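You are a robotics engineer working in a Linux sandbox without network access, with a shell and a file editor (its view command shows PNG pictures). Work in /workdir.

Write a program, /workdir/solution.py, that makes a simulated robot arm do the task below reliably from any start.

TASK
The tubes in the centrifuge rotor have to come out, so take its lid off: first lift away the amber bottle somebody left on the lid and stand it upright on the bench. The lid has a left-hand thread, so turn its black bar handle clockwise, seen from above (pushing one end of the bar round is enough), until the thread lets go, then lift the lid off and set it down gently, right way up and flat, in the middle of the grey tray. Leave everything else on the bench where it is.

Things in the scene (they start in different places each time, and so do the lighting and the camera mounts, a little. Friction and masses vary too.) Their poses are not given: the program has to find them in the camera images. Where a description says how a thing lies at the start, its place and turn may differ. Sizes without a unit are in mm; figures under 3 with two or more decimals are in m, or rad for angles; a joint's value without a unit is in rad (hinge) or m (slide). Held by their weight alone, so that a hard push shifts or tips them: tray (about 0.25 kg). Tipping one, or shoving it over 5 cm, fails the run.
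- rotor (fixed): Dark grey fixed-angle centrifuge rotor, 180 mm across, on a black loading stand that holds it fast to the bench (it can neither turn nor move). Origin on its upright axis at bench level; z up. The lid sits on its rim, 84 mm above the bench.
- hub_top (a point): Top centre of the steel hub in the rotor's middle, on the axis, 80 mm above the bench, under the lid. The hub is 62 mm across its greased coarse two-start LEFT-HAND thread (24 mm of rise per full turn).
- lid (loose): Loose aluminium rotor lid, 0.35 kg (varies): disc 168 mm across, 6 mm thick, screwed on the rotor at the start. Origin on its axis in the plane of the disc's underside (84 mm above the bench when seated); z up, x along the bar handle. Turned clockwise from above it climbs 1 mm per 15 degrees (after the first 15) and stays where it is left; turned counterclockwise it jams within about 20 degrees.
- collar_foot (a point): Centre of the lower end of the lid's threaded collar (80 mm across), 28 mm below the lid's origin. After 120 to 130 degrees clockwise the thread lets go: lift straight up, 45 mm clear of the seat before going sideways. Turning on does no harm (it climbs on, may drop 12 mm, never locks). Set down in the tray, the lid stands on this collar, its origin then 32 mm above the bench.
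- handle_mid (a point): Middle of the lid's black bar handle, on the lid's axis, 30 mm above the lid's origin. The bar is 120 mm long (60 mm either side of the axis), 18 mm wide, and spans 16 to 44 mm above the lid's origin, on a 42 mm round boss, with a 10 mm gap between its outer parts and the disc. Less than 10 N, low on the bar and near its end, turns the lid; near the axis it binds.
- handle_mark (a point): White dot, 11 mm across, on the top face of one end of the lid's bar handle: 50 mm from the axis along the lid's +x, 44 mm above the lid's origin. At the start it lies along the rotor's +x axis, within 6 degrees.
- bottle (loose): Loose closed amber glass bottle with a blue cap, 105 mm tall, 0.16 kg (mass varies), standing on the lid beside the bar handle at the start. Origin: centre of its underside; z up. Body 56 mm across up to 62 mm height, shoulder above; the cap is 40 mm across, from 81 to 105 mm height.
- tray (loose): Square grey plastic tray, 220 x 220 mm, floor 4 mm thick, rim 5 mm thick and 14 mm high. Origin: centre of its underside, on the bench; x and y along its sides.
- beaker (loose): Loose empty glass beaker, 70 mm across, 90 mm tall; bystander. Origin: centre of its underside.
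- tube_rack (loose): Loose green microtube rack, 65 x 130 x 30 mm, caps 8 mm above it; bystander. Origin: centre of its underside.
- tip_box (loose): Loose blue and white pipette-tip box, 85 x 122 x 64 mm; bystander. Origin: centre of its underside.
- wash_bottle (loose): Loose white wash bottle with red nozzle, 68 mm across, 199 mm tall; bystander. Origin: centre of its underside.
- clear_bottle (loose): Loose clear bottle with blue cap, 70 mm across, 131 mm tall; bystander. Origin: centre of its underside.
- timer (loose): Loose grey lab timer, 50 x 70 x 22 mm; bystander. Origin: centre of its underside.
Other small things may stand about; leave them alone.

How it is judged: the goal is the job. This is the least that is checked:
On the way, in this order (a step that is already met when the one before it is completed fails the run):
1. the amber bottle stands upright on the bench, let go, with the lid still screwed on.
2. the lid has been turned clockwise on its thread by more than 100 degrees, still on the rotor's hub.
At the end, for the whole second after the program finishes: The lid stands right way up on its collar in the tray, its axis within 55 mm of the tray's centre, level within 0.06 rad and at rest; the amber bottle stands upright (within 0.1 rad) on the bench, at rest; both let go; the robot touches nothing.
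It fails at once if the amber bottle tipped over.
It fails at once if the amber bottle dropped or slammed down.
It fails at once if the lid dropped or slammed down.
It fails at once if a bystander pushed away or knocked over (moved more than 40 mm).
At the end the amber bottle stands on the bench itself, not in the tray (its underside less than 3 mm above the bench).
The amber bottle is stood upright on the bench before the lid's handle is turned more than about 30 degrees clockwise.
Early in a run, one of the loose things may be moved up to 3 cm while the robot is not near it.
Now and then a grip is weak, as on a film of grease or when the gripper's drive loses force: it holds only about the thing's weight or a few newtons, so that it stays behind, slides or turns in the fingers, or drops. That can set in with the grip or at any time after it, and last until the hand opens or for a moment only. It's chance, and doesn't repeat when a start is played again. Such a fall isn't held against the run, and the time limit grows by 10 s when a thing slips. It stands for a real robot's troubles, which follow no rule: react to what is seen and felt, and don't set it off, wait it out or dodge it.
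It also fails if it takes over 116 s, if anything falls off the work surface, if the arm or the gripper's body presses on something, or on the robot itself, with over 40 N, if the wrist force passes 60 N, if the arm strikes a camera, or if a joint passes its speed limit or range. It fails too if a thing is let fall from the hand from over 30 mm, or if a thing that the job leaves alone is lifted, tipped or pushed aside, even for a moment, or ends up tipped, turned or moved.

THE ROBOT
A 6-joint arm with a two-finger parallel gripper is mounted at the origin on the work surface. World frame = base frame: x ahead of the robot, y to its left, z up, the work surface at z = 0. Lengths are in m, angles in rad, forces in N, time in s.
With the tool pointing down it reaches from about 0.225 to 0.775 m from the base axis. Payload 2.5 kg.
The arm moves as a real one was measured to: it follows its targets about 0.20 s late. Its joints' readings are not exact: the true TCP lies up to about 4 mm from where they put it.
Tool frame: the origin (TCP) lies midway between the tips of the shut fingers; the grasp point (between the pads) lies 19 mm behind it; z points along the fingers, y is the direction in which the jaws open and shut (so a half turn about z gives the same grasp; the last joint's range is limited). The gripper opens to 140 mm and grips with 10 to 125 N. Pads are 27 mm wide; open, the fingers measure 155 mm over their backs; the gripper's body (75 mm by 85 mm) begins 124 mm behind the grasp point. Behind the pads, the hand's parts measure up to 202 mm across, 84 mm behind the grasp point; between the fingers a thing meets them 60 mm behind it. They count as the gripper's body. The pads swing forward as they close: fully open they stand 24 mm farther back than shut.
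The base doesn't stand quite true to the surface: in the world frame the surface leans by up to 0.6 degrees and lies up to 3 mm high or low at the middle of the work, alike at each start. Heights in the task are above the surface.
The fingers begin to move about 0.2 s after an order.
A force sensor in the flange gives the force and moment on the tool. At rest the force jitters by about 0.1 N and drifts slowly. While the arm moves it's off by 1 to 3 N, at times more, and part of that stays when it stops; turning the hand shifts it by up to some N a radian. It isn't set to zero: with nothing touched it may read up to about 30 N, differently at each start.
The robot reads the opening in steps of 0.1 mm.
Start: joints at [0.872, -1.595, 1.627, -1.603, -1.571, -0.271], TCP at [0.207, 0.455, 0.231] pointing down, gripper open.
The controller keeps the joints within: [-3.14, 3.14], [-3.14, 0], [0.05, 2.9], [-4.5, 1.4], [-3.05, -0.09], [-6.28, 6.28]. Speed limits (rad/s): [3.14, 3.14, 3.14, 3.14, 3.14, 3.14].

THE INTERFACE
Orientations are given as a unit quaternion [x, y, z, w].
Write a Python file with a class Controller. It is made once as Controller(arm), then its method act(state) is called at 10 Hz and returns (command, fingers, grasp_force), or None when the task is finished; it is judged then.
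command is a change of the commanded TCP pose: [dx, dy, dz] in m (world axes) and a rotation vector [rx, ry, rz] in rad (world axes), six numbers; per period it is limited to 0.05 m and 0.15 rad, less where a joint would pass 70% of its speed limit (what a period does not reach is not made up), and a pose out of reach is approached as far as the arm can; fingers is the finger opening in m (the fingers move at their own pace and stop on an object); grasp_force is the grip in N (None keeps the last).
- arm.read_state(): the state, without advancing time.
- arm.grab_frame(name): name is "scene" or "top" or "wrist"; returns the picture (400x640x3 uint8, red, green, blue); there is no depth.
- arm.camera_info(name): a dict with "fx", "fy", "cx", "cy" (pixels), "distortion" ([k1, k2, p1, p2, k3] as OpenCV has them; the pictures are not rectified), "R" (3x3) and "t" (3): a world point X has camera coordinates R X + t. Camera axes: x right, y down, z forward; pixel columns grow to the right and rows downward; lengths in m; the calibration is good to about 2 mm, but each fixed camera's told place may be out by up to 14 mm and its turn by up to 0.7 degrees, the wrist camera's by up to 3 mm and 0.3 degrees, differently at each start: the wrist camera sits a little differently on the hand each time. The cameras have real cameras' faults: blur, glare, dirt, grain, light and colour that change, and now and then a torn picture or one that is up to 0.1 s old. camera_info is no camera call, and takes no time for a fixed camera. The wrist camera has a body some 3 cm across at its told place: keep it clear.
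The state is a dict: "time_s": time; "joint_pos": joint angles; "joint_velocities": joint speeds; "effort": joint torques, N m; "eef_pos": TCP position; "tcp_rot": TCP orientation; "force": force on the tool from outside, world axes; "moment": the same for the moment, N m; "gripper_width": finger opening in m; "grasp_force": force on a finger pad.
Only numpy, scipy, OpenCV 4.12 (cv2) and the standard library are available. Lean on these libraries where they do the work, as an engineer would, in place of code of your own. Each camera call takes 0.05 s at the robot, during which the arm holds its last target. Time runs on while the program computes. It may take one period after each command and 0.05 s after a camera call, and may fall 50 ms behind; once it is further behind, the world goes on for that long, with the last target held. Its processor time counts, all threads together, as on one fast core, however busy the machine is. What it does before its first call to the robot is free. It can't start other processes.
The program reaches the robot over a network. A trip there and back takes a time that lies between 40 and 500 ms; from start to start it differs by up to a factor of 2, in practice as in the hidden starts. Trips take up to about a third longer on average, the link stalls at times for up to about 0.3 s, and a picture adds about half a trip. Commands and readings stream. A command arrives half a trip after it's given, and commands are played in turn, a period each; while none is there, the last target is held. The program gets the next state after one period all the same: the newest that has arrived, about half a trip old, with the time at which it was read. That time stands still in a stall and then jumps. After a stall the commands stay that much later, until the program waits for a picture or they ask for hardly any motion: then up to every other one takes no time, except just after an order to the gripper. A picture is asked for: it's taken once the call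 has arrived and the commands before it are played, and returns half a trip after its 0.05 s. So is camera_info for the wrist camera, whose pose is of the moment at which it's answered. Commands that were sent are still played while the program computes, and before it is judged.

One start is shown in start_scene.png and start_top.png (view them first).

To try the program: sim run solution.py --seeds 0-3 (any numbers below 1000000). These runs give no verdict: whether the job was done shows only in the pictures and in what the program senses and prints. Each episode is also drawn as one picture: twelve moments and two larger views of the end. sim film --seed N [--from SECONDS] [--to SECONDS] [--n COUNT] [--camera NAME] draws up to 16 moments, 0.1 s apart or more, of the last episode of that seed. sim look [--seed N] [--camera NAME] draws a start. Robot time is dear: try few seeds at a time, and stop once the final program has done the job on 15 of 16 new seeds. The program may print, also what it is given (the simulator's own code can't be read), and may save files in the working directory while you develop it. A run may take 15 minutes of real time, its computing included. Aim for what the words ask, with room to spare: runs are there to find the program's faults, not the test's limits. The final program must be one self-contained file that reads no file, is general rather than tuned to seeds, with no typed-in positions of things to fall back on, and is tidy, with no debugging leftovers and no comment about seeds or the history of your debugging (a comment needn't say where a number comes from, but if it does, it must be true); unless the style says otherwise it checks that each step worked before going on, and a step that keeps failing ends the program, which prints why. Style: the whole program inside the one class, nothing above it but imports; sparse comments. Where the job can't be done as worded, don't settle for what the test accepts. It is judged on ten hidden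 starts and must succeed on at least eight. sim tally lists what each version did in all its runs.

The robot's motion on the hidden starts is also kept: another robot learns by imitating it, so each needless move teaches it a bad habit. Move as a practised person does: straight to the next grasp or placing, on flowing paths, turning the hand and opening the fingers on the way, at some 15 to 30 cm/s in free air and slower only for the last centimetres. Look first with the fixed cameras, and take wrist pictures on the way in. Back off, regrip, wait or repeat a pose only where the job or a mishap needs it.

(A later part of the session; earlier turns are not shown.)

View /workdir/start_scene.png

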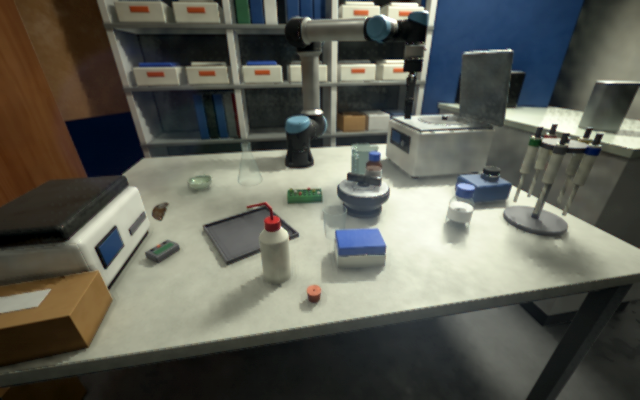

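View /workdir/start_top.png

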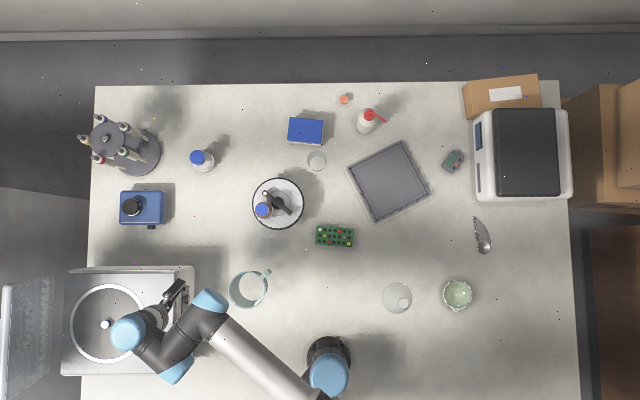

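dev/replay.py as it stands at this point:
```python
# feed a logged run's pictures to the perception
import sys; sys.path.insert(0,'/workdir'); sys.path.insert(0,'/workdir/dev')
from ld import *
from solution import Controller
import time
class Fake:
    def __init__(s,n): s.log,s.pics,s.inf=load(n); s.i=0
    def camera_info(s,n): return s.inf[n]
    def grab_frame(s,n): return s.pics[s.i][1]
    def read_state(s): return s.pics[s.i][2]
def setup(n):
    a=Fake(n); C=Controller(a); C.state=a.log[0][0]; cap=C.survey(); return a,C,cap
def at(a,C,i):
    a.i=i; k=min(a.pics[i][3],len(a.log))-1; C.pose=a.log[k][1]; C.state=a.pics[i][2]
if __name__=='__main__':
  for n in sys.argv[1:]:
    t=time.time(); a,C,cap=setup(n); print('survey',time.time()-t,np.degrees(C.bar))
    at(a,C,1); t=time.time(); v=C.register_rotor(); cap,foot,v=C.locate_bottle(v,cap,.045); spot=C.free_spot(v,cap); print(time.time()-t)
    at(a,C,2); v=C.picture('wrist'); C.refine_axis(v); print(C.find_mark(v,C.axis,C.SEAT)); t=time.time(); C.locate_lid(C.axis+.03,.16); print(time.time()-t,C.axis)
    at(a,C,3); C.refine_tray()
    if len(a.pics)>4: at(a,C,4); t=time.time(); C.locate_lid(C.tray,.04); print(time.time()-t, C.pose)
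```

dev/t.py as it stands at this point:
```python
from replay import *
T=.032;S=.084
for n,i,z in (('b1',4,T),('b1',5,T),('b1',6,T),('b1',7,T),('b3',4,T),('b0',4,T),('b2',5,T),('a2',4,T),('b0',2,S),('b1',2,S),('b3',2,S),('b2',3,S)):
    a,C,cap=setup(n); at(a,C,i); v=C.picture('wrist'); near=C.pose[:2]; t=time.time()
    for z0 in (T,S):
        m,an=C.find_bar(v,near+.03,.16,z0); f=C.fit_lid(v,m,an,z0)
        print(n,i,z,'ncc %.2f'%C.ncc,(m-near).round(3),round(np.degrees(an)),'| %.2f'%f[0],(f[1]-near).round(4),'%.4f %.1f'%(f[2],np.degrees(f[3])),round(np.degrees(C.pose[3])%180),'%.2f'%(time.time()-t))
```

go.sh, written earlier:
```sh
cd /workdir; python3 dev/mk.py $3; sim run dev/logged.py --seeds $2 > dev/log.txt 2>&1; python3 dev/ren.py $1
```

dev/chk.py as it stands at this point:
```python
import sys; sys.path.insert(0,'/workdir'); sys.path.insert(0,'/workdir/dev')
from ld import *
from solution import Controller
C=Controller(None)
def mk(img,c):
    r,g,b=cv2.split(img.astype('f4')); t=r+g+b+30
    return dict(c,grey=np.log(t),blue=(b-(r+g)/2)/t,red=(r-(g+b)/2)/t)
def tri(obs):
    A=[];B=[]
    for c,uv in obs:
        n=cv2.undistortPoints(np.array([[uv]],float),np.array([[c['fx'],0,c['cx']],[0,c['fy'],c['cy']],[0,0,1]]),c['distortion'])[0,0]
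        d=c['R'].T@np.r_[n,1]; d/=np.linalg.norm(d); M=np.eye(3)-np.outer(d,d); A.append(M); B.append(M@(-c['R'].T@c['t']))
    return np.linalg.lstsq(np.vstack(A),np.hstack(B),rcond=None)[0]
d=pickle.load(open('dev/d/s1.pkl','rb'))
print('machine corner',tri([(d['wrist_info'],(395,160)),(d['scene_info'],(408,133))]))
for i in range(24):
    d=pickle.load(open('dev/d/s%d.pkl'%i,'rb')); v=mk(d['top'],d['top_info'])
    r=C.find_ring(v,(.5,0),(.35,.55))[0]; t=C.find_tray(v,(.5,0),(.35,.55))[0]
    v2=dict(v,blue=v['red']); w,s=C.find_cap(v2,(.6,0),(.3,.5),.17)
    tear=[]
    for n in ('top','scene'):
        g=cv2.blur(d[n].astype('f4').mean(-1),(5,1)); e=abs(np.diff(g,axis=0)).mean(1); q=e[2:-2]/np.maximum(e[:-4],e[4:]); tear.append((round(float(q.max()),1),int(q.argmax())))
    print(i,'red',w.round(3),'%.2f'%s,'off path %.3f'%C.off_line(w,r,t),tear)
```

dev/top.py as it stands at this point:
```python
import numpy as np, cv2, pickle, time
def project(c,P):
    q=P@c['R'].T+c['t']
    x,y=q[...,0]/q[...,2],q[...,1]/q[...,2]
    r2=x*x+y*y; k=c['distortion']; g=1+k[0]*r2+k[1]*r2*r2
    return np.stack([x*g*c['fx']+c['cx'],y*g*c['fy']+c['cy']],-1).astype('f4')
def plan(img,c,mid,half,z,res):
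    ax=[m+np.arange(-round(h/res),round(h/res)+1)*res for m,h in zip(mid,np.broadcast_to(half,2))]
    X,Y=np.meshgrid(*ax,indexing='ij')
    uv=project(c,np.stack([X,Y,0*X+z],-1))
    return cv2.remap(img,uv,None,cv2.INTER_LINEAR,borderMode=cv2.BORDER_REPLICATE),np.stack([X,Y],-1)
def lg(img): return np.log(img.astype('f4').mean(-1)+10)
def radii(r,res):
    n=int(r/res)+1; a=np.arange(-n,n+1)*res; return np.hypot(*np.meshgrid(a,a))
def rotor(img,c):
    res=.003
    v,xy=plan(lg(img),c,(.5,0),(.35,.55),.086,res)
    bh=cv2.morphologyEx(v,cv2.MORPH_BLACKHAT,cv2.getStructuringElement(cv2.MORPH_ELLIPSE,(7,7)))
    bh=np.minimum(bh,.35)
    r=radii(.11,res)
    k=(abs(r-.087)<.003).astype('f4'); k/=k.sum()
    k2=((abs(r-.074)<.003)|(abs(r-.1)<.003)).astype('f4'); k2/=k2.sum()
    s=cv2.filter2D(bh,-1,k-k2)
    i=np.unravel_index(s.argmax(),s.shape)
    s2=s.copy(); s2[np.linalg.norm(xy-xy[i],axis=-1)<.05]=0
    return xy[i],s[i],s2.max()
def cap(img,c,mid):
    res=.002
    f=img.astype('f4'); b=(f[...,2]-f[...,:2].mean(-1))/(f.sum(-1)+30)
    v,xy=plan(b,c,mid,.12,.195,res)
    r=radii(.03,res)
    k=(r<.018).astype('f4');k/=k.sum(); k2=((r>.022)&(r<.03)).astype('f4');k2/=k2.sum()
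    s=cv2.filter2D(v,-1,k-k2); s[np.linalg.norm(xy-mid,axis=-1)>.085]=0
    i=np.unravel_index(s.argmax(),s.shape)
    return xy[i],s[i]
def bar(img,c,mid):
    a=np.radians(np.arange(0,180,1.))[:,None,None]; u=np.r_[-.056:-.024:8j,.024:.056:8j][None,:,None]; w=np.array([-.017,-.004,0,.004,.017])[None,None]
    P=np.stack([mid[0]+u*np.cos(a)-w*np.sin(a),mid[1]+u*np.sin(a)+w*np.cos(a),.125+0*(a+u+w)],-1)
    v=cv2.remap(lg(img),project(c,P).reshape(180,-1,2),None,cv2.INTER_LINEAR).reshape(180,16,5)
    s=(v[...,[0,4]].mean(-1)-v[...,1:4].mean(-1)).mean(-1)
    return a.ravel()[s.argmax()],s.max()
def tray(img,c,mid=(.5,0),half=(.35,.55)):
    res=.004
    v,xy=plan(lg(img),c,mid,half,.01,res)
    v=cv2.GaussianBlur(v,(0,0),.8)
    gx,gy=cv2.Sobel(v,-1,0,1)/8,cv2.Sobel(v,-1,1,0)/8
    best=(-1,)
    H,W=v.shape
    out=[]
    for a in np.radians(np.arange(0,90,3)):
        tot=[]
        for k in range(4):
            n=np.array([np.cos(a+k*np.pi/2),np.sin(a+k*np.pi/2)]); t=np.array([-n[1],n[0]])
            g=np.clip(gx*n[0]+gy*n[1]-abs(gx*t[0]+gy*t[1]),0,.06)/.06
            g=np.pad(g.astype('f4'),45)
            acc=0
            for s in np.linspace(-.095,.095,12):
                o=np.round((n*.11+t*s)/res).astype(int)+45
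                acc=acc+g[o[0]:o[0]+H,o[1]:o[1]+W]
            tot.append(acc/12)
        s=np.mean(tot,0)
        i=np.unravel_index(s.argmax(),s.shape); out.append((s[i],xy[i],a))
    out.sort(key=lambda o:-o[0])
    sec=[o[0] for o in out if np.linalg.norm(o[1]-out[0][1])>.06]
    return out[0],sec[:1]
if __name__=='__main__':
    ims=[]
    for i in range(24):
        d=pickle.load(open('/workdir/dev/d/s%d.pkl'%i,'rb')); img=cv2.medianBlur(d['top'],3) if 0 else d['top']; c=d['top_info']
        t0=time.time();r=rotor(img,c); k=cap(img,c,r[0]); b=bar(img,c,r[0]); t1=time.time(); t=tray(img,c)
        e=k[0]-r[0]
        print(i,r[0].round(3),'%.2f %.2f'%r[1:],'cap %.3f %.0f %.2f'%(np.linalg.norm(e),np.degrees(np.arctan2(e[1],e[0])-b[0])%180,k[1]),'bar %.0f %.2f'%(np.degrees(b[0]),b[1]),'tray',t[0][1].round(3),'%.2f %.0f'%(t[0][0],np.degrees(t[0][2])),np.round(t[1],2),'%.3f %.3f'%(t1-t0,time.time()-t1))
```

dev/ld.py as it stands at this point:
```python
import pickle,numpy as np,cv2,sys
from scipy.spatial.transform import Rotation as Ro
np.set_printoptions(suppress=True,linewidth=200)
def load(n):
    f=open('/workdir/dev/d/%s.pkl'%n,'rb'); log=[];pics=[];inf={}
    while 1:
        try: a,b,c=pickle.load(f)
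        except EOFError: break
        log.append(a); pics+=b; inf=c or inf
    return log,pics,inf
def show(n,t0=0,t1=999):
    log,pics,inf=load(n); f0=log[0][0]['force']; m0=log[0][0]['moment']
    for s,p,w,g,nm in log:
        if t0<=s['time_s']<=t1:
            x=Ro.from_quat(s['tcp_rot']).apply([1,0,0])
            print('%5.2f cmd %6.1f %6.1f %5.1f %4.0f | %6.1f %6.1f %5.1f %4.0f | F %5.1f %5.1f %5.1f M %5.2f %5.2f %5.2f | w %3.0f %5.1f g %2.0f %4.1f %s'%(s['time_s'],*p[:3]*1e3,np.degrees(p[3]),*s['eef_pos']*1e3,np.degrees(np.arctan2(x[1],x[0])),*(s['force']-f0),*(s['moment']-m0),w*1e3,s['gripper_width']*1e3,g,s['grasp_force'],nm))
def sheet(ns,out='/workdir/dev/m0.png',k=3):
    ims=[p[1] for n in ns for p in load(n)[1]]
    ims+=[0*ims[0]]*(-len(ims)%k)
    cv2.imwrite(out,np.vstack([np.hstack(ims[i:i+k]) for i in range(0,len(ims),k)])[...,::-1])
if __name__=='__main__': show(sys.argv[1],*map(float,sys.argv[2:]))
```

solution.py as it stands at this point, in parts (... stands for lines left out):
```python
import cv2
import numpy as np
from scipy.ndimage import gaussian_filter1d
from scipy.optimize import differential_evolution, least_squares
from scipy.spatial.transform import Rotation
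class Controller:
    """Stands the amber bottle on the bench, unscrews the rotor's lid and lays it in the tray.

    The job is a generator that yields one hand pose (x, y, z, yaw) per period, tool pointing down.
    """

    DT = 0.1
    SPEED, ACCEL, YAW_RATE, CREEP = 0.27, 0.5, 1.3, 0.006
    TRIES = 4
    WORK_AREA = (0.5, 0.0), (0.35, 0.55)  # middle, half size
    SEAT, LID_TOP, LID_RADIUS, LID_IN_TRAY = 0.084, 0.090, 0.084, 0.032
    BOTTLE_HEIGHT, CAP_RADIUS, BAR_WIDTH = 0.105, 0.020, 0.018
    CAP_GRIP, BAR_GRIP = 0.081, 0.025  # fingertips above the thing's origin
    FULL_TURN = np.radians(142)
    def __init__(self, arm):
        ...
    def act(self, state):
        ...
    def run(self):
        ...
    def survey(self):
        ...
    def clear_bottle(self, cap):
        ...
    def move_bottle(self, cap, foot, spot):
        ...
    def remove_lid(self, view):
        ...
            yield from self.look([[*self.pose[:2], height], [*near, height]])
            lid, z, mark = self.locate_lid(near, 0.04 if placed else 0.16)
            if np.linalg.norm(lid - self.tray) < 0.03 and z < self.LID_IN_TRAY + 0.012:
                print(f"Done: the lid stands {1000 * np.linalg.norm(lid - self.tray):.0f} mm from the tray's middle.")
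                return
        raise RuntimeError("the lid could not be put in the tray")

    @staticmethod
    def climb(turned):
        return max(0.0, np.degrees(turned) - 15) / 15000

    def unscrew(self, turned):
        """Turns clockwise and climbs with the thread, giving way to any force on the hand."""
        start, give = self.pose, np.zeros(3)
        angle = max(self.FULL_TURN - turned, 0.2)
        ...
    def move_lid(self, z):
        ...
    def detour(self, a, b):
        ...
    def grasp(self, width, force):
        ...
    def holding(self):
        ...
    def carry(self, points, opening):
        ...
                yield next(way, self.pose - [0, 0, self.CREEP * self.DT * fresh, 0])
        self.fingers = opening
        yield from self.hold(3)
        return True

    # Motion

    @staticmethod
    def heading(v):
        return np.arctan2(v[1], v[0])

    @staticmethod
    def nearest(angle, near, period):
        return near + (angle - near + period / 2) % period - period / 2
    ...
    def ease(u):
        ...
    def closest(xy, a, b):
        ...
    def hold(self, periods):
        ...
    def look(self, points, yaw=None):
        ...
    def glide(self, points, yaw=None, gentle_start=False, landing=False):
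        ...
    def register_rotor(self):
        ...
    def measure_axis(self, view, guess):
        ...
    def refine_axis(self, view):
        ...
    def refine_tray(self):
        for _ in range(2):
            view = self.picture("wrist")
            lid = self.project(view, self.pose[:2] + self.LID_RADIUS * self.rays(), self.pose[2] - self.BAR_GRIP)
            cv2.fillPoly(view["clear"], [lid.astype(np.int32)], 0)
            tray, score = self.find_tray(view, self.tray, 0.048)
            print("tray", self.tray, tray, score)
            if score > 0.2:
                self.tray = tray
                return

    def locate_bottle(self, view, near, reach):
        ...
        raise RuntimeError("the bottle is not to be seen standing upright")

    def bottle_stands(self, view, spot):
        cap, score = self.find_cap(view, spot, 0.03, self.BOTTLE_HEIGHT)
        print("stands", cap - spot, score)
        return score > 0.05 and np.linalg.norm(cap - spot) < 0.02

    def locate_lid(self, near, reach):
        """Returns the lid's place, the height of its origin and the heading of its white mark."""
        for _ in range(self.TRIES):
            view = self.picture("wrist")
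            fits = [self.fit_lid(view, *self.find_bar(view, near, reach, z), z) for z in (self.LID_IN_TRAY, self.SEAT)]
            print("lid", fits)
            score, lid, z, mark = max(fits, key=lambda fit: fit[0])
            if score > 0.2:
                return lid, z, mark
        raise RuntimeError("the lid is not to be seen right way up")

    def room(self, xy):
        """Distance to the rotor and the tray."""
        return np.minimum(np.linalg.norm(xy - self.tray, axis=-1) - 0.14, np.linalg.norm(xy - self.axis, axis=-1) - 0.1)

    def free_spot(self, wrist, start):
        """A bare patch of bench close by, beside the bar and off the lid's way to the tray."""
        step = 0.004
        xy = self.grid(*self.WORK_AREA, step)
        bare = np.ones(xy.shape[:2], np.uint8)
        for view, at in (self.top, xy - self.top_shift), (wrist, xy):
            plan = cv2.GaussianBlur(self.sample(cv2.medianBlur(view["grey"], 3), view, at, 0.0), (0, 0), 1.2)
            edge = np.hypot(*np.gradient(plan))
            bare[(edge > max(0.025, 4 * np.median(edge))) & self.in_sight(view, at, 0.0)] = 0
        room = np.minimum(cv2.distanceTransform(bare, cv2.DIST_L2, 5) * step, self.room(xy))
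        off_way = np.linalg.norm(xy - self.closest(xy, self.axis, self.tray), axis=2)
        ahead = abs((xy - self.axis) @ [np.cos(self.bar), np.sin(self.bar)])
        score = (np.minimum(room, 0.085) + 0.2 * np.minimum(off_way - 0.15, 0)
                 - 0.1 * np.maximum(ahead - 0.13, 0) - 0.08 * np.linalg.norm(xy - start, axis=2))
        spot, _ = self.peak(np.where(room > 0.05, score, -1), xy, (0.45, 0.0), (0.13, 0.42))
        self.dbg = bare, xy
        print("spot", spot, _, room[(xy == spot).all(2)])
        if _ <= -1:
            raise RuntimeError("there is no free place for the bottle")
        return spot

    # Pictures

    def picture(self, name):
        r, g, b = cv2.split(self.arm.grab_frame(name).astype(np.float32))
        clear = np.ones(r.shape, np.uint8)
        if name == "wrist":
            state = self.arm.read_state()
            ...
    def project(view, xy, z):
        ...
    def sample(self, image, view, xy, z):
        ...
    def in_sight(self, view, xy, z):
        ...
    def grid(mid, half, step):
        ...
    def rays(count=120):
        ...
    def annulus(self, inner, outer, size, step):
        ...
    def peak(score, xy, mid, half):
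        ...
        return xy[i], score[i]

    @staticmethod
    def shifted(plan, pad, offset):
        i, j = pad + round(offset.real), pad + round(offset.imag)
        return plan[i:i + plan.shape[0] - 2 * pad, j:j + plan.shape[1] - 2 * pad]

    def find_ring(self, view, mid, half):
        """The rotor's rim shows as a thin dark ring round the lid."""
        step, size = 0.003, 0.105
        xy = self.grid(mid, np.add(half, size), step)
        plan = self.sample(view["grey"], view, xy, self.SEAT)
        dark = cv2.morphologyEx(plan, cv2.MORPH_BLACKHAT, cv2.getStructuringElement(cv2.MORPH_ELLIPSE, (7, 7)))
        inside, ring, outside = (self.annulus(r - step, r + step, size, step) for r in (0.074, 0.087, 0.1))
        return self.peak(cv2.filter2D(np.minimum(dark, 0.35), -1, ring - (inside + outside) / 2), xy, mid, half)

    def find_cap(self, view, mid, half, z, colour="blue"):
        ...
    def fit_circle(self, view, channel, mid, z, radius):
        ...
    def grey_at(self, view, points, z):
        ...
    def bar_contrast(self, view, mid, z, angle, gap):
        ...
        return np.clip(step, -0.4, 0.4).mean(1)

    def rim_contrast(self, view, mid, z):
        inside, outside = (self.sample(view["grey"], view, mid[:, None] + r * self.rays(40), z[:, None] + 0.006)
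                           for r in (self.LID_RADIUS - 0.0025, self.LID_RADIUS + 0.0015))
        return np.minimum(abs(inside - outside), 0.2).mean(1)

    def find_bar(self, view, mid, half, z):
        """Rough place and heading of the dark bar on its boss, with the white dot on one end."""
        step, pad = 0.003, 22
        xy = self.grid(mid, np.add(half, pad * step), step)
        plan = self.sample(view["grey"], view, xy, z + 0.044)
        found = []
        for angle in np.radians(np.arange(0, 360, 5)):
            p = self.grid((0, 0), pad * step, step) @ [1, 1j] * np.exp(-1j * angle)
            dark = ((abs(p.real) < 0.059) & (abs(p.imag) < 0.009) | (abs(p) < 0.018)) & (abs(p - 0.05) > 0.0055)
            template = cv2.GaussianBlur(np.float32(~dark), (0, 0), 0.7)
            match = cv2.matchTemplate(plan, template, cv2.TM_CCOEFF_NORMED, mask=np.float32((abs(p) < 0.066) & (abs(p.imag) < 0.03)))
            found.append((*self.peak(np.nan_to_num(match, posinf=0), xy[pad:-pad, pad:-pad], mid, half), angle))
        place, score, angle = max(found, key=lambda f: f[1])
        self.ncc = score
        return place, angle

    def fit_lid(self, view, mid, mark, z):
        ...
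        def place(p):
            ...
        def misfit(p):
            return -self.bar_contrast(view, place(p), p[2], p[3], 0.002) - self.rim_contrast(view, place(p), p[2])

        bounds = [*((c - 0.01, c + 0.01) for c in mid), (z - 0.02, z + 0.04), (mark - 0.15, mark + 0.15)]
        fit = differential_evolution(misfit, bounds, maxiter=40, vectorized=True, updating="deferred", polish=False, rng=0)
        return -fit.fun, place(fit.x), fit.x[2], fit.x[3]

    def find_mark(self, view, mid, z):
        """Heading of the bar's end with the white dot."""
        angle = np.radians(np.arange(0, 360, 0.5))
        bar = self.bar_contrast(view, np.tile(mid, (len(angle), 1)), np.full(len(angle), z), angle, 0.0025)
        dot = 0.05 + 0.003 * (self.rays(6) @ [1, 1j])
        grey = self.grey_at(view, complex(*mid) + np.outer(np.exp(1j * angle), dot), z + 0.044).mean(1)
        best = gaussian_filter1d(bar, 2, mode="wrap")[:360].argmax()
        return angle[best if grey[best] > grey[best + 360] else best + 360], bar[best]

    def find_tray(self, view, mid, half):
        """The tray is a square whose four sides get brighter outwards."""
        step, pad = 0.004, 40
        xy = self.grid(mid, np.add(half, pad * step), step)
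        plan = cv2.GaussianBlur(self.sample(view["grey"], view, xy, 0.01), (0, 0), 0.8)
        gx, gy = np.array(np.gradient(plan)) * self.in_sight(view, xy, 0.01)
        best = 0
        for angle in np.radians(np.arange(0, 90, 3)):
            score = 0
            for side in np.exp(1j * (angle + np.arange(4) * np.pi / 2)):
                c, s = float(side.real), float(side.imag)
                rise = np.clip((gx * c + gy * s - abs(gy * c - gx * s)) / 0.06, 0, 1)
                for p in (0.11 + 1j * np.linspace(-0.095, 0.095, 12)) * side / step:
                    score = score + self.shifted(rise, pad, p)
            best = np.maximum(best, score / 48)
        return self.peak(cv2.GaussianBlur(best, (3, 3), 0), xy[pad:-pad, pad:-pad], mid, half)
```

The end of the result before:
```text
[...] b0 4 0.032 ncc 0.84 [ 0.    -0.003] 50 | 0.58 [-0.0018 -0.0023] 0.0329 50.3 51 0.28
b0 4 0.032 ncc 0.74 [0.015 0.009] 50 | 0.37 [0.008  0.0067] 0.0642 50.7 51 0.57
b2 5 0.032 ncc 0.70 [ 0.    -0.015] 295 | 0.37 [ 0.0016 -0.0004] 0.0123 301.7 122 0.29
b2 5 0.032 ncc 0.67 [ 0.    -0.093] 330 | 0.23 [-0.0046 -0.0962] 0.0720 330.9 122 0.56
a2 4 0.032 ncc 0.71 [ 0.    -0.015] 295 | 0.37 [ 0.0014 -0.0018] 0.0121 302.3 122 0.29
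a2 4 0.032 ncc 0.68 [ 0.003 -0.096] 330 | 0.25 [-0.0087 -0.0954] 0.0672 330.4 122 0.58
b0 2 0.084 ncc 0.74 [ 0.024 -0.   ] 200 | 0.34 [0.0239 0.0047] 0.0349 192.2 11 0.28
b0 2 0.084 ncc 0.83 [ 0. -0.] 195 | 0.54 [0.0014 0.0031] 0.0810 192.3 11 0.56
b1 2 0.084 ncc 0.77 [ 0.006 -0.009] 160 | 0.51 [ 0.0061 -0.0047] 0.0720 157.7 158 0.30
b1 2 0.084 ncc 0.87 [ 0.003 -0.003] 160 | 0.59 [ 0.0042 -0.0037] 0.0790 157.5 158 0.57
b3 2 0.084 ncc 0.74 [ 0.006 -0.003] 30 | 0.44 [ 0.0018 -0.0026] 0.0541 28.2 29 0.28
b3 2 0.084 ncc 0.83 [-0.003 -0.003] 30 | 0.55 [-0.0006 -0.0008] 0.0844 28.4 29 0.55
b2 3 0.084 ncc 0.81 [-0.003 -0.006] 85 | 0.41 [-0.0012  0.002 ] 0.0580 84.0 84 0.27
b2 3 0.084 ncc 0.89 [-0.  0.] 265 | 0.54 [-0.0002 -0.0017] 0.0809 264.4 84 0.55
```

```bash
cd /workdir; python3 - <<'E'
s=open('solution.py').read()
a=s.index('    def find_bar'); b=s.index('    def find_mark')
s=s[:a]+'''    def find_lid(self, view, mid, half, z):
        """Best match of the disc's rim and the dark bar for a lid with its origin at height z."""
        step, pad = 0.003, 29
        xy = self.grid(mid, np.add(half, pad * step), step)
        disc, top = self.slopes(view, xy, z + 0.006), self.slopes(view, xy, z + 0.04)
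        rim = np.mean([abs(self.edge_match(disc, pad, out, [0.083 * out / step], -1)) for out in self.rays(32) @ [1, 1j]], 0)
        along = np.r_[-0.052:-0.026:3j, 0.026:0.052:3j]
        found = []
        for angle in np.radians(np.arange(0, 180, 5)):
            bar = sum(self.edge_match(top, pad, out, (0.0085 + 1j * along) * out / step)
                      for out in np.exp(1j * angle) * np.array([1j, -1j]))
            found.append((*self.peak(bar / 4 + rim / 2, xy[pad:-pad, pad:-pad], mid, half), z, angle))
        return max(found, key=lambda f: f[1])

    def fit_lid(self, view, mid, z, angle):
        """Refines the lid's pose; its height follows from its size in the picture."""
        def misfit(p):
            return -self.bar_contrast(view, p[:2].T, p[2], p[3], 0.002) - self.rim_contrast(view, p[:2].T, p[2])

        bounds = [(c - r, c + r) for c, r in zip((*mid, z, angle), (0.008, 0.008, 0.012, 0.1))]
        fit = differential_evolution(misfit, bounds, maxiter=30, vectorized=True, updating="deferred", polish=False, rng=0)
        return fit.x[:2], fit.x[2]

'''+s[b:]
a=s.index('    def find_tray')
s=s[:a]+'''    def find_tray(self, view, mid, half):
        """The tray is a square whose four sides get brighter outwards."""
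        step, pad = 0.004, 40
        xy = self.grid(mid, np.add(half, pad * step), step)
        slopes = self.slopes(view, xy, 0.01) * self.in_sight(view, xy, 0.01)
        side = (0.11 + 1j * np.linspace(-0.095, 0.095, 12)) / step
        best = 0
        for angle in np.radians(np.arange(0, 90, 3)):
            outs = np.exp(1j * (angle + np.arange(4) * np.pi / 2))
            best = np.maximum(best, sum(self.edge_match(slopes, pad, out, side * out) for out in outs) / 4)
        return self.peak(cv2.GaussianBlur(best, (3, 3), 0), xy[pad:-pad, pad:-pad], mid, half)
'''
a=s.index('    @staticmethod\n    def shifted'); b=s.index('    def find_ring')
s=s[:a]+'''    def slopes(self, view, xy, z):
        return np.array(np.gradient(cv2.GaussianBlur(self.sample(view["grey"], view, xy, z), (0, 0), 0.8)))

    @staticmethod
    def edge_match(slopes, pad, out, offsets, low=0):
        """For each cell, how well the picture brightens along `out` at the offsets (complex, in cells) from it."""
        gx, gy = slopes
        c, s = float(out.real), float(out.imag)
        rise = gx * c + gy * s
        rise = np.clip(np.sign(rise) * np.maximum(abs(rise) - abs(gy * c - gx * s), 0) / 0.06, low, 1)
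        rows, cols = np.subtract(gx.shape, 2 * pad)
        corners = [(pad + round(p.real), pad + round(p.imag)) for p in offsets]
        return sum(rise[i:i + rows, j:j + cols] for i, j in corners) / len(corners)

'''+s[b:]
a=s.index('    def locate_lid'); b=s.index('    def room(')
s=s[:a]+'''    def locate_lid(self, near, reach):
        """Returns the lid's place, the height of its origin and the heading of its white mark."""
        for _ in range(self.TRIES):
            view = self.picture("wrist")
            lid, score, z, angle = max((self.find_lid(view, near, reach, z) for z in np.arange(0.03, 0.11, 0.015)), key=lambda f: f[1])
            self.dbg = lid, score, z, angle
            if score > 0.35:
                lid, z = self.fit_lid(view, lid, z, angle)
                print("lid", self.dbg, lid, z)
                return lid, z, self.find_mark(view, lid, z)[0]
        raise RuntimeError("the lid is not to be seen right way up")

'''+s[b:]
open('solution.py','w').write(s)
E
cat > dev/t.py <<'E'
from replay import *
import io,contextlib
T=.032;S=.084
for n,i,z in (('b1',4,T),('b1',5,T),('b1',6,T),('b1',7,T),('b3',4,T),('b0',4,T),('b2',5,T),('a2',4,T),('b0',2,S),('b1',2,S),('b3',2,S),('b2',3,S)):
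    t=time.time(); a,C,cap=setup(n); ts=time.time()-t; at(a,C,i); near=C.pose[:2]; t=time.time()
    with contextlib.redirect_stdout(io.StringIO()): l,zz,m=C.locate_lid(near+.03,.16)
    t=time.time()-t
    v=C.picture('wrist'); other=max(C.find_lid(v,near+d,.08,.03)[1] for d in ([.15,0],[-.15,0],[0,.15],[0,-.15]))
    print(n,i,z,'%.2f other %.2f'%(C.dbg[1],other),C.dbg[2].round(3),(l-near).round(4),'%.4f %.1f'%(zz,np.degrees(m)),round(np.degrees(C.pose[3])%180),'%.2f %.2f'%(t,ts))
E
python3 dev/t.py
```

```text
b1 4 0.032 0.74 other 0.53 0.03 [-0.0039  0.0019] 0.0301 16.0 16 0.16 0.09
b1 5 0.032 0.80 other 0.54 0.03 [-0.0014  0.0011] 0.0301 16.0 16 0.16 0.08
b1 6 0.032 0.81 other 0.55 0.03 [0.0009 0.0096] 0.0289 16.5 7 0.16 0.08
b1 7 0.032 0.81 other 0.55 0.03 [-0.0144  0.0071] 0.0272 16.0 9 0.16 0.08
b3 4 0.032 0.86 other 0.63 0.03 [-0.0013 -0.0012] 0.0348 246.0 67 0.16 0.08
b0 4 0.032 0.88 other 0.56 0.03 [-0.0017 -0.0023] 0.0333 50.5 51 0.16 0.08
b2 5 0.032 0.81 other 0.53 0.03 [-0.0012  0.0027] 0.0301 122.0 122 0.16 0.08
a2 4 0.032 0.82 other 0.57 0.03 [-0.0009  0.001 ] 0.0288 122.5 122 0.16 0.08
b0 2 0.084 0.83 other 0.41 0.075 [0.0011 0.0032] 0.0815 192.5 11 0.16 0.08
b1 2 0.084 0.90 other 0.49 0.075 [ 0.0041 -0.0038] 0.0791 158.0 158 0.16 0.08
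b3 2 0.084 0.89 other 0.56 0.075 [-0.0002 -0.0007] 0.0837 28.5 29 0.16 0.08
b2 3 0.084 0.88 other 0.41 0.075 [-0.0003 -0.0018] 0.0809 264.5 84 0.16 0.08
```

```bash
cd /workdir; python3 - <<'E'
s=open('solution.py').read()
a=s.index('        off_way = np.linalg'); b=s.index('    # Pictures')
s=s[:a]+'''        off_way = np.linalg.norm(xy - self.closest(xy, self.axis, self.tray), axis=2)
        bar = np.array([np.cos(self.bar), np.sin(self.bar)])
        ahead = abs((xy - self.axis) @ bar)
        early = start + (xy - start) / (np.linalg.norm(xy - start, axis=2, keepdims=True) + 1e-9) * 0.03
        off_bar = np.linalg.norm(early - self.closest(early, self.axis - 0.06 * bar, self.axis + 0.06 * bar), axis=2)
        cost = (np.maximum(0.075 - room, 0) + 0.1 * np.linalg.norm(xy - start, axis=2) + 0.3 * np.maximum(0.045 - off_bar, 0)
                + 0.2 * np.maximum(0.14 - off_way, 0) + 0.1 * np.maximum(ahead - 0.13, 0))
        spot, score = self.peak(np.where(room > 0.05, -cost, -1), xy, (0.45, 0.0), (0.135, 0.42))
        self.dbg = bare, xy
        print("spot", spot, score, room[(xy == spot).all(2)])
        if score <= -1:
            raise RuntimeError("there is no free place for the bottle")
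        return spot

'''+s[b:]
s=s.replace("0.27, 0.5, 1.3, 0.006","0.27, 0.5, 1.3, 0.005").replace("self.find_tray(view, self.tray, 0.048)","self.find_tray(view, self.tray, 0.06)").replace("if score > 0.35:\n                lid, z","if score > 0.55:\n                lid, z")
open('solution.py','w').write(s)
E
cat > dev/t.py <<'E'
from replay import *
class F:
    def __init__(s,d): s.d=d
    def camera_info(s,n): return s.d.get(n+'_info',W)
    def grab_frame(s,n): return s.d[n]
W=pickle.load(open('/workdir/dev/d/s0.pkl','rb'))['wrist_info']
ims=[]
for i in range(24):
    d=pickle.load(open('/workdir/dev/d/s%d.pkl'%i,'rb')); C=Controller(F(d)); C.state=d['state']; cap=C.survey(); C.top_shift=np.zeros(2)
    sp=C.free_spot(C.top,cap); bare,xy=C.dbg
    im=C.sample(d['top'],C.top,xy,0.).copy(); im[bare==0]=im[bare==0]*.6+np.array([100,0,0])
    im=cv2.resize(im,None,fx=1.7,fy=1.7); px=lambda p:tuple(((p-xy[0,0])/.004*1.7)[::-1].astype(int))
    cv2.circle(im,px(sp),12,(0,255,0),2); cv2.line(im,px(sp),px(cap),(0,255,0)); cv2.line(im,px(C.axis),px(C.tray),(0,0,255))
    ims.append(im[::-1,::-1])
cv2.imwrite('/workdir/dev/m0.png',np.vstack([np.hstack(ims[i:i+4]) for i in range(0,24,4)])[...,::-1])
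E
python3 dev/t.py
```

View /workdir/dev/m0.png

```text
spot [0.344 0.144] -0.021052281858206928 [0.07598759]
spot [ 0.444 -0.388] -0.01309198227924251 [0.07512559]
spot [ 0.584 -0.22 ] -0.014835802684271485 [0.07590079]
spot [ 0.316 -0.176] -0.015009663553857558 [0.07598759]
spot [0.444 0.196] -0.026284845227650303 [0.07525125]
spot [ 0.42  -0.192] -0.02922373910587815 [0.07516278]
spot [0.316 0.216] -0.030485396026626994 [0.07551353]
spot [0.352 0.42 ] -0.043143790397120754 [0.0511504]
spot [0.356 0.128] -0.012271104269787628 [0.07590079]
spot [ 0.428 -0.216] -0.012355565547557904 [0.07539099]
spot [0.356 0.18 ] -0.02439479349393781 [0.07710167]
spot [0.548 0.336] -0.01278123624693637 [0.07515039]
spot [0.316 0.156] -0.013810141201305658 [0.07590079]
spot [ 0.452 -0.18 ] -0.03161664197342988 [0.07515039]
spot [ 0.572 -0.276] -0.013961733416735903 [0.07590079]
spot [0.476 0.144] -0.021008290374914994 [0.07279999]
spot [ 0.5   -0.352] -0.02769573710690111 [0.07512559]
spot [0.5   0.396] -0.025691101643753014 [0.07590079]
spot [ 0.316 -0.276] -0.028154184635589163 [0.07488854]
spot [ 0.584 -0.38 ] -0.03443737914414721 [0.0535876]
spot [ 0.344 -0.268] -0.01328834075421006 [0.07700282]
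spot [0.52  0.372] -0.029698497876994082 [0.07512559]
spot [0.54  0.384] -0.02872940502710579 [0.07600001]
spot [0.584 0.328] -0.03295443749349751 [0.07672559]
```

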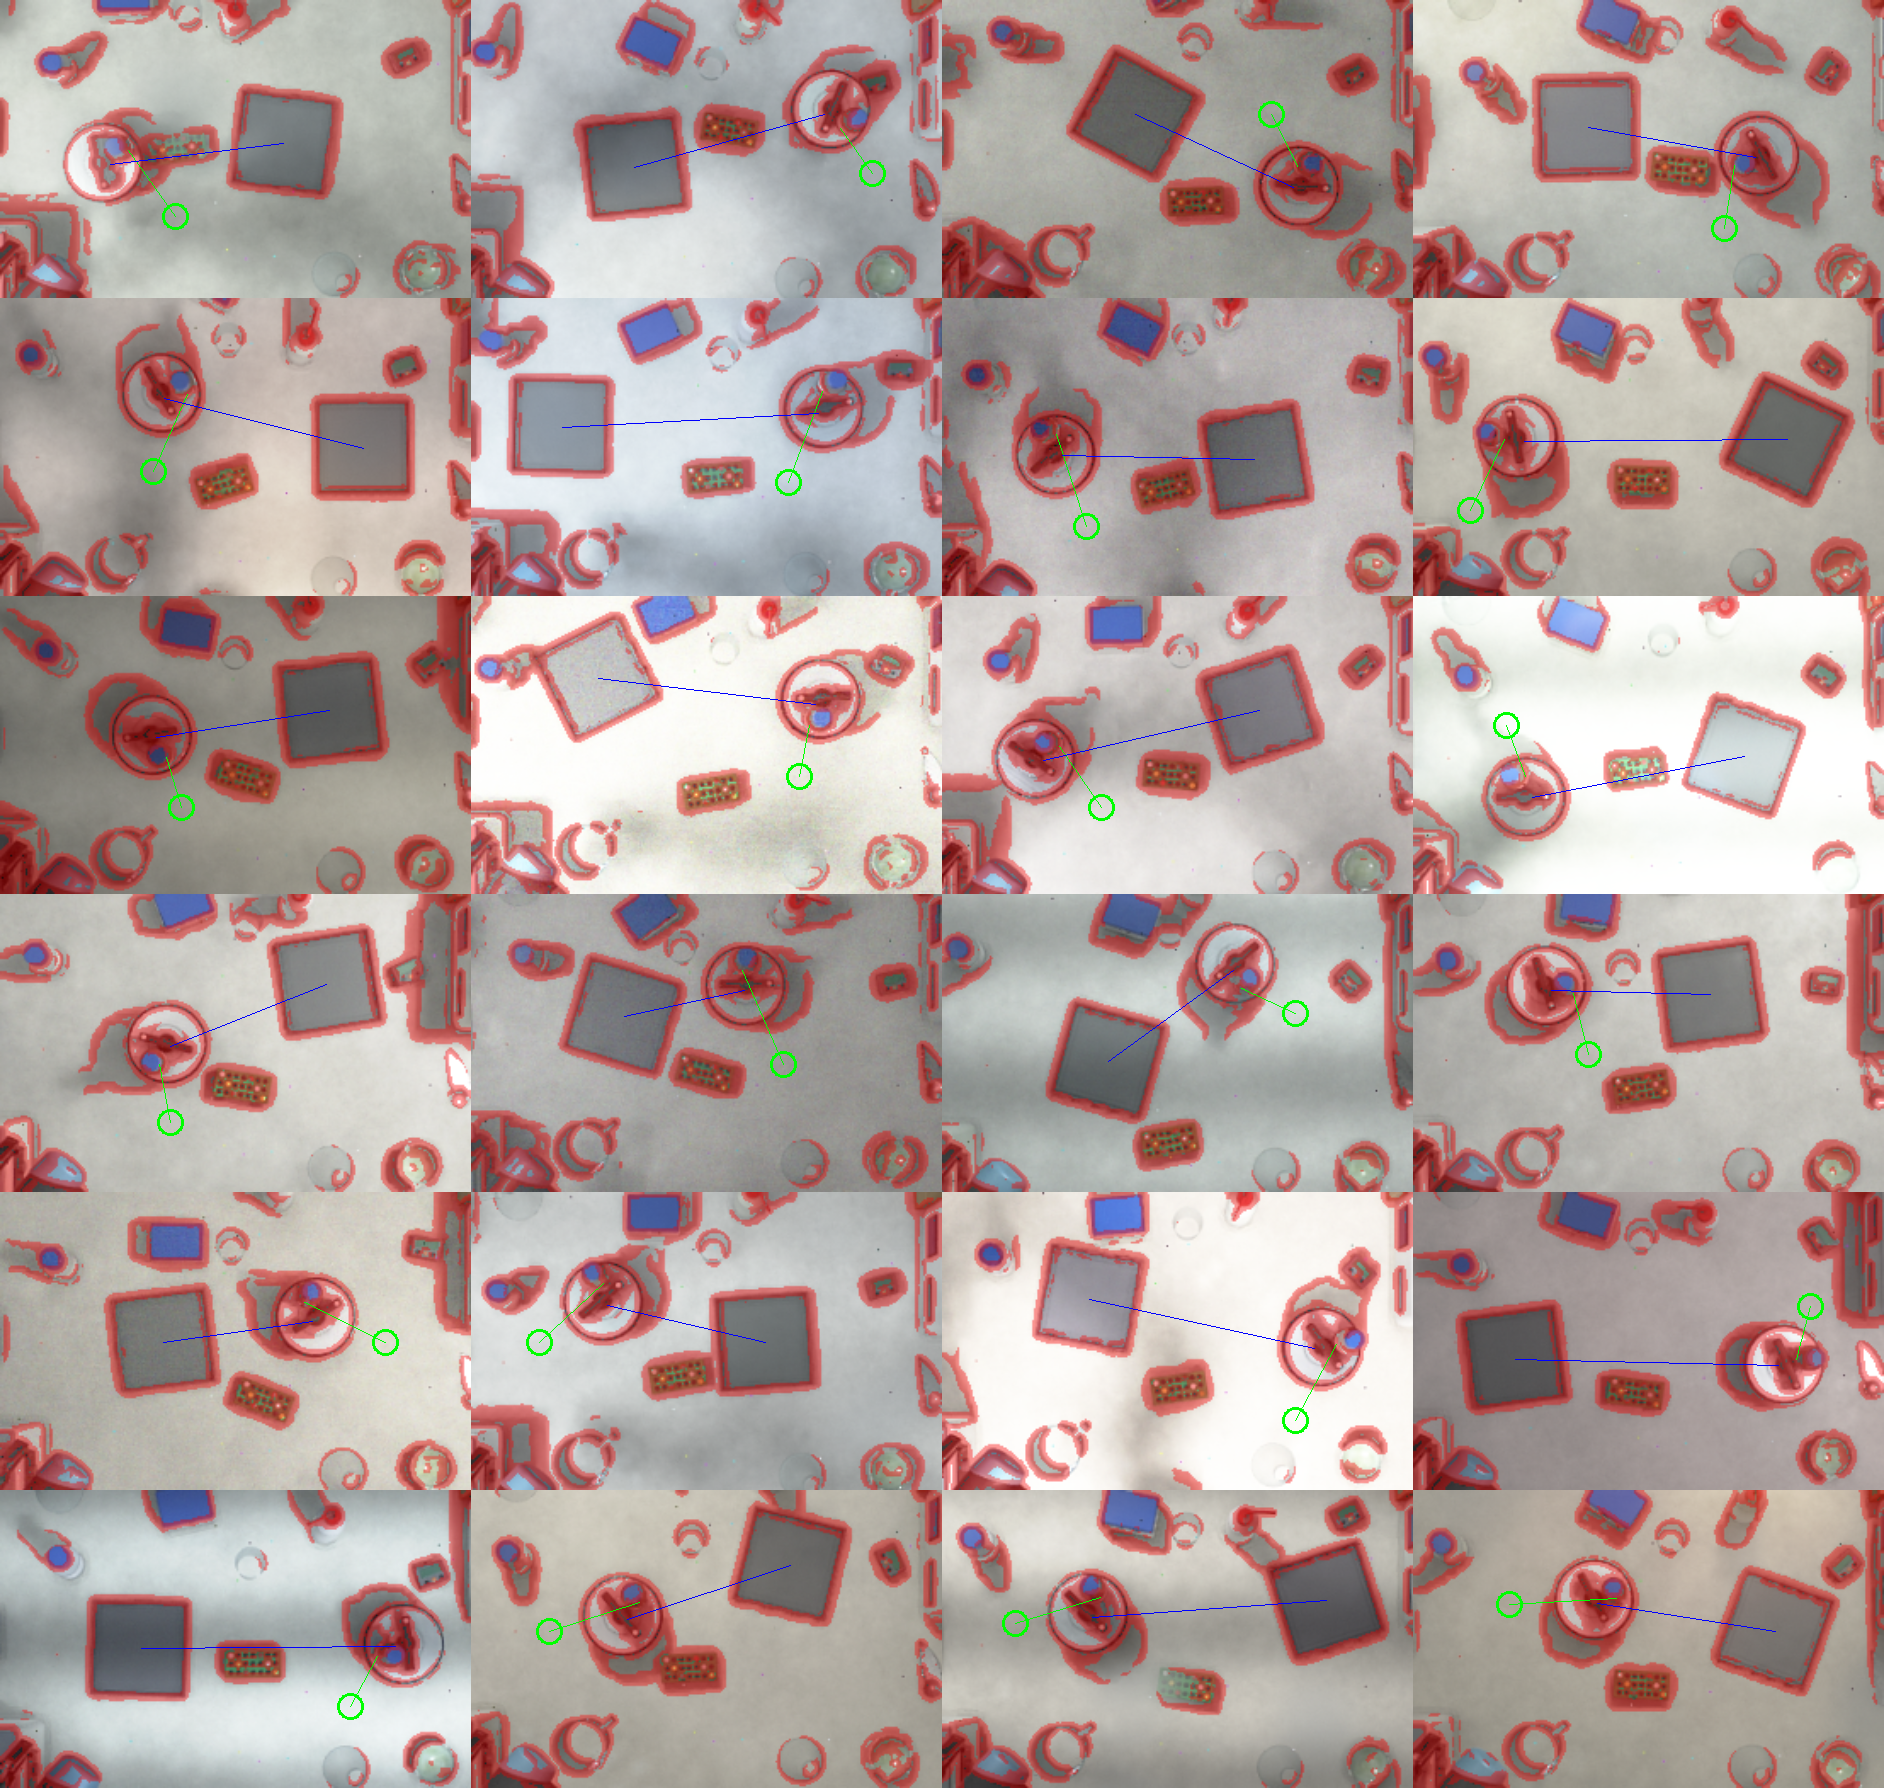

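```bash
cd /workdir; python3 - <<'E'
s=open('solution.py').read()
s=s.replace("cost = (np.maximum(0.075 - room, 0) + 0.1","cost = (2 * np.maximum(0.085 - room, 0) + 0.1").replace("(0.45, 0.0), (0.135, 0.42))","(0.46, 0.0), (0.125, 0.4))")
open('solution.py','w').write(s)
E
python3 dev/t.py | awk '{printf "%s | ", $0} NR%3==0{print ""}'
cat > dev/droplid.py <<'E'
class Mid(Base):
    n=0; done=False
    def act(s,st):
        r=super().act(st)
        g=s.job; names=[]
        while g is not None and getattr(g,'gi_code',None): names.append(g.gi_code.co_name); g=g.gi_yieldfrom
        if r and 'move_lid' in names and not s.done:
            if not hasattr(s,'frac'): s.frac=[.12,.35,.6,.85][int(s.axis[0]*1e5)%4]; s.a0=s.axis.copy(); print('frac',s.frac)
            if np.linalg.norm(s.pose[:2]-s.a0)>s.frac*np.linalg.norm(s.tray-s.a0) or s.n:
                s.n+=1
                if s.n>=2: s.done=True
                return r[0],0.035,r[2]
        return r
E
bash dev/go.sh c 4-7 dev/droplid.py
```

```text
spot [0.348 0.124] -0.022223363941059837 [0.08632559] | spot [ 0.424 -0.376] -0.014222517358048815 [0.08708839] | spot [ 0.584 -0.196] -0.018058758239686494 [0.08632498] | 
spot [0.336 0.036] -0.02693566409056959 [0.08555039] | spot [0.436 0.208] -0.0277820578527571 [0.0853672] | spot [ 0.404 -0.204] -0.03070062010761381 [0.08595161] | 
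spot [0.584 0.092] -0.037810375009269315 [0.08800001] | spot [0.568 0.116] -0.04987214373331997 [0.08572291] | spot [0.336 0.108] -0.020112891661516506 [0.08236279] | 
spot [ 0.42  -0.208] -0.013315404612703283 [0.08506756] | spot [0.356 0.168] -0.02543178607977176 [0.08632559] | spot [0.544 0.384] -0.014805404418657402 [0.0855752] | 
spot [0.572 0.4  ] -0.045931001749557956 [0.08150079] | spot [ 0.444 -0.192] -0.03273231063943407 [0.08551319] | spot [ 0.576 -0.288] -0.014912075643584974 [0.08555039] | 
spot [0.524 0.076] -0.023969278800883707 [0.08555053] | spot [ 0.492 -0.36 ] -0.02884461800021612 [0.08551319] | spot [0.488 0.4  ] -0.028125387676120994 [0.08632559] | 
spot [ 0.336 -0.208] -0.031345253825333805 [0.08700267] | spot [ 0.584 -0.136] -0.03766847947299974 [0.08477519] | spot [ 0.344 -0.252] -0.014123682664332183 [0.08710959] | 
spot [0.5  0.38] -0.03133484886595627 [0.08708839] | spot [0.524 0.392] -0.030233288360935584 [0.0855752] | spot [0.584 0.34 ] -0.03414219414688607 [0.08872559] | 
seed 4: ran (36.2 s, 0.37 s of it while the program computed)
  peaks (forces smoothed over 0.04 s; joint_speed as a share of its limit): {'wrist_N': 26.17, 'joint_speed': 0.44}
  printed:
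    axis [0.62342113 0.16247294] 0.08320056898751615 0.8833333333333333
    cap 0.09 [0.63617966 0.11395967] 0.166098 0.018972497413000878 0.9833333333333333
    spot [0.432 0.22 ] -0.0302261364200193 [0.08551319]
    stands [ 0.002 -0.004] 0.1605204
    axis [0.62374776 0.16143994] 0.08305885303583449 0.8833333333333333
    error (-0.00020094094045589768-0.0006316734878797376j)
    frac 0.6
    The lid is not in the hand; looking for it.
    lid (array([ 0.53457052, -0.12517621]), np.float32(0.7857486), np.float64(0.03), np.float64(1.1344640137963142)) [ 0.53364434 -0.12225744] 0.019217154130251803
    tray [ 0.50642113 -0.30552706] [ 0.52642113 -0.30952706] 0.46727604
    lid (array([ 0.52642113, -0.30952706]), np.float32(0.8736918), np.float64(0.03), np.float64(1.0471975511965976)) [ 0.52558906 -0.30970218] 0.02686465207464682
    Done: the lid stands 1 mm from the tray's middle.
seed 5: ran (37.52 s, 0.36 s of it while the program computed)
  peaks (forces smoothed over 0.04 s; joint_speed as a share of its limit): {'wrist_N': 26.81, 'joint_speed': 0.37}
  printed:
    axis [ 0.58678246 -0.26497721] 0.0831393296402934 0.8583333333333333
    cap 0.09 [ 0.63730319 -0.27601521] 0.18749028 0.019877298758356678 0.8916666666666667
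    spot [ 0.412 -0.204] -0.030885028519154315 [0.08511382]
    stands [0.002 0.002] 0.1785763
    axis [ 0.58365928 -0.2599134 ] 0.08309330619022517 0.8833333333333333
    error (7.05621432457822e-05+0.003538558294837922j)
    frac 0.6
    The lid is not in the hand; looking for it.
    lid (array([0.5375336 , 0.12347379]), np.float32(0.7380787), np.float64(0.03), np.float64(2.705260340591211)) [0.53890293 0.12301153] 0.026722286620394553
    tray [0.55378246 0.33602279] [0.54978246 0.33602279] 0.15482178
    tray [0.55378246 0.33602279] [0.54578246 0.34002279] 0.15513554
    lid (array([0.55378246, 0.33602279]), np.float32(0.9247533), np.float64(0.03), np.float64(2.705260340591211)) [0.55303216 0.33683515] 0.02614596329137232
    Done: the lid stands 1 mm from the tray's middle.
seed 6: ran (42.32 s, 0.35 s of it while the program computed)
  peaks (forces smoothed over 0.04 s; joint_speed as a share of its limit): {'wrist_N': 19.02, 'joint_speed': 0.39}
  printed:
    axis [0.48306246 0.27785677] 0.0841230094215281 0.7166666666666667
    cap 0.09 [0.53465953 0.2917466 ] 0.120022394 0.019697460274201887 0.975
    spot [0.584 0.096] -0.037791127762666306 [0.08800001]
    The bottle is not where it should be; looking for it.
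    cap 0.09 [0.53353501 0.29120366] 0.117413364 0.01974871591799112 0.9916666666666667
    spot [0.584 0.096] -0.03807835929491743 [0.08800001]
    The bottle is not where it should be; looking for it.
    cap 0.09 [0.53355316 0.29103627] 0.11771842 0.019672919424204224 0.95
    spot [0.584 0.096] -0.038089928170489 [0.08800001]
    stands [-0.002  0.004] 0.122908525
    axis [0.48139024 0.28125186] 0.08383060998313736 0.8166666666666667
    error (-0.0035452551029500176+0.00036317401975017086j)
    frac 0.35
    The lid is not in the hand; looking for it.
    lid (array([0.47858776, 0.08201664]), np.float32(0.72350204), np.float64(0.03), np.float64(2.792526803190927)) [0.48012781 0.08138288] 0.026994943376375053
    tray [ 0.47306246 -0.17514323] [ 0.48506246 -0.17114323] 0.3261602
    lid (array([ 0.48806246, -0.17114323]), np.float32(0.84514654), np.float64(0.03), np.float64(2.792526803190927)) [ 0.4861273  -0.17196968] 0.03240472341443152
    Done: the lid stands 1 mm from the tray's middle.
seed 7: ran (23.87 s, 0.79 s of it while the program computed)
  peaks (forces smoothed over 0.04 s; joint_speed as a share of its limit): {'wrist_N': 20.25, 'joint_speed': 0.45}
  printed:
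    axis [0.51355196 0.29249084] 0.08366402900296839 0.85
    cap 0.09 [0.5192849  0.34053988] 0.20276594 0.020230863144115614 0.8833333333333333
    spot [0.568 0.116] -0.049651482816675876 [0.08469869]
    stands [0.    0.004] 0.18367036
    axis [0.5114932  0.29439294] 0.08370854883256985 0.8666666666666667
    error (-0.0023488035711699434-0.00047704196635591547j)
    frac 0.12
    The lid is not in the hand; looking for it.
    Stopped: the lid is not to be seen right way up
seed 4 drawn, picture: /workdir/pics/film_38_4.png
seed 5 drawn, picture: /workdir/pics/film_38_5.png
seed 6 drawn, picture: /workdir/pics/film_38_6.png
seed 7 drawn, picture: /workdir/pics/film_38_7.png
4 run
```

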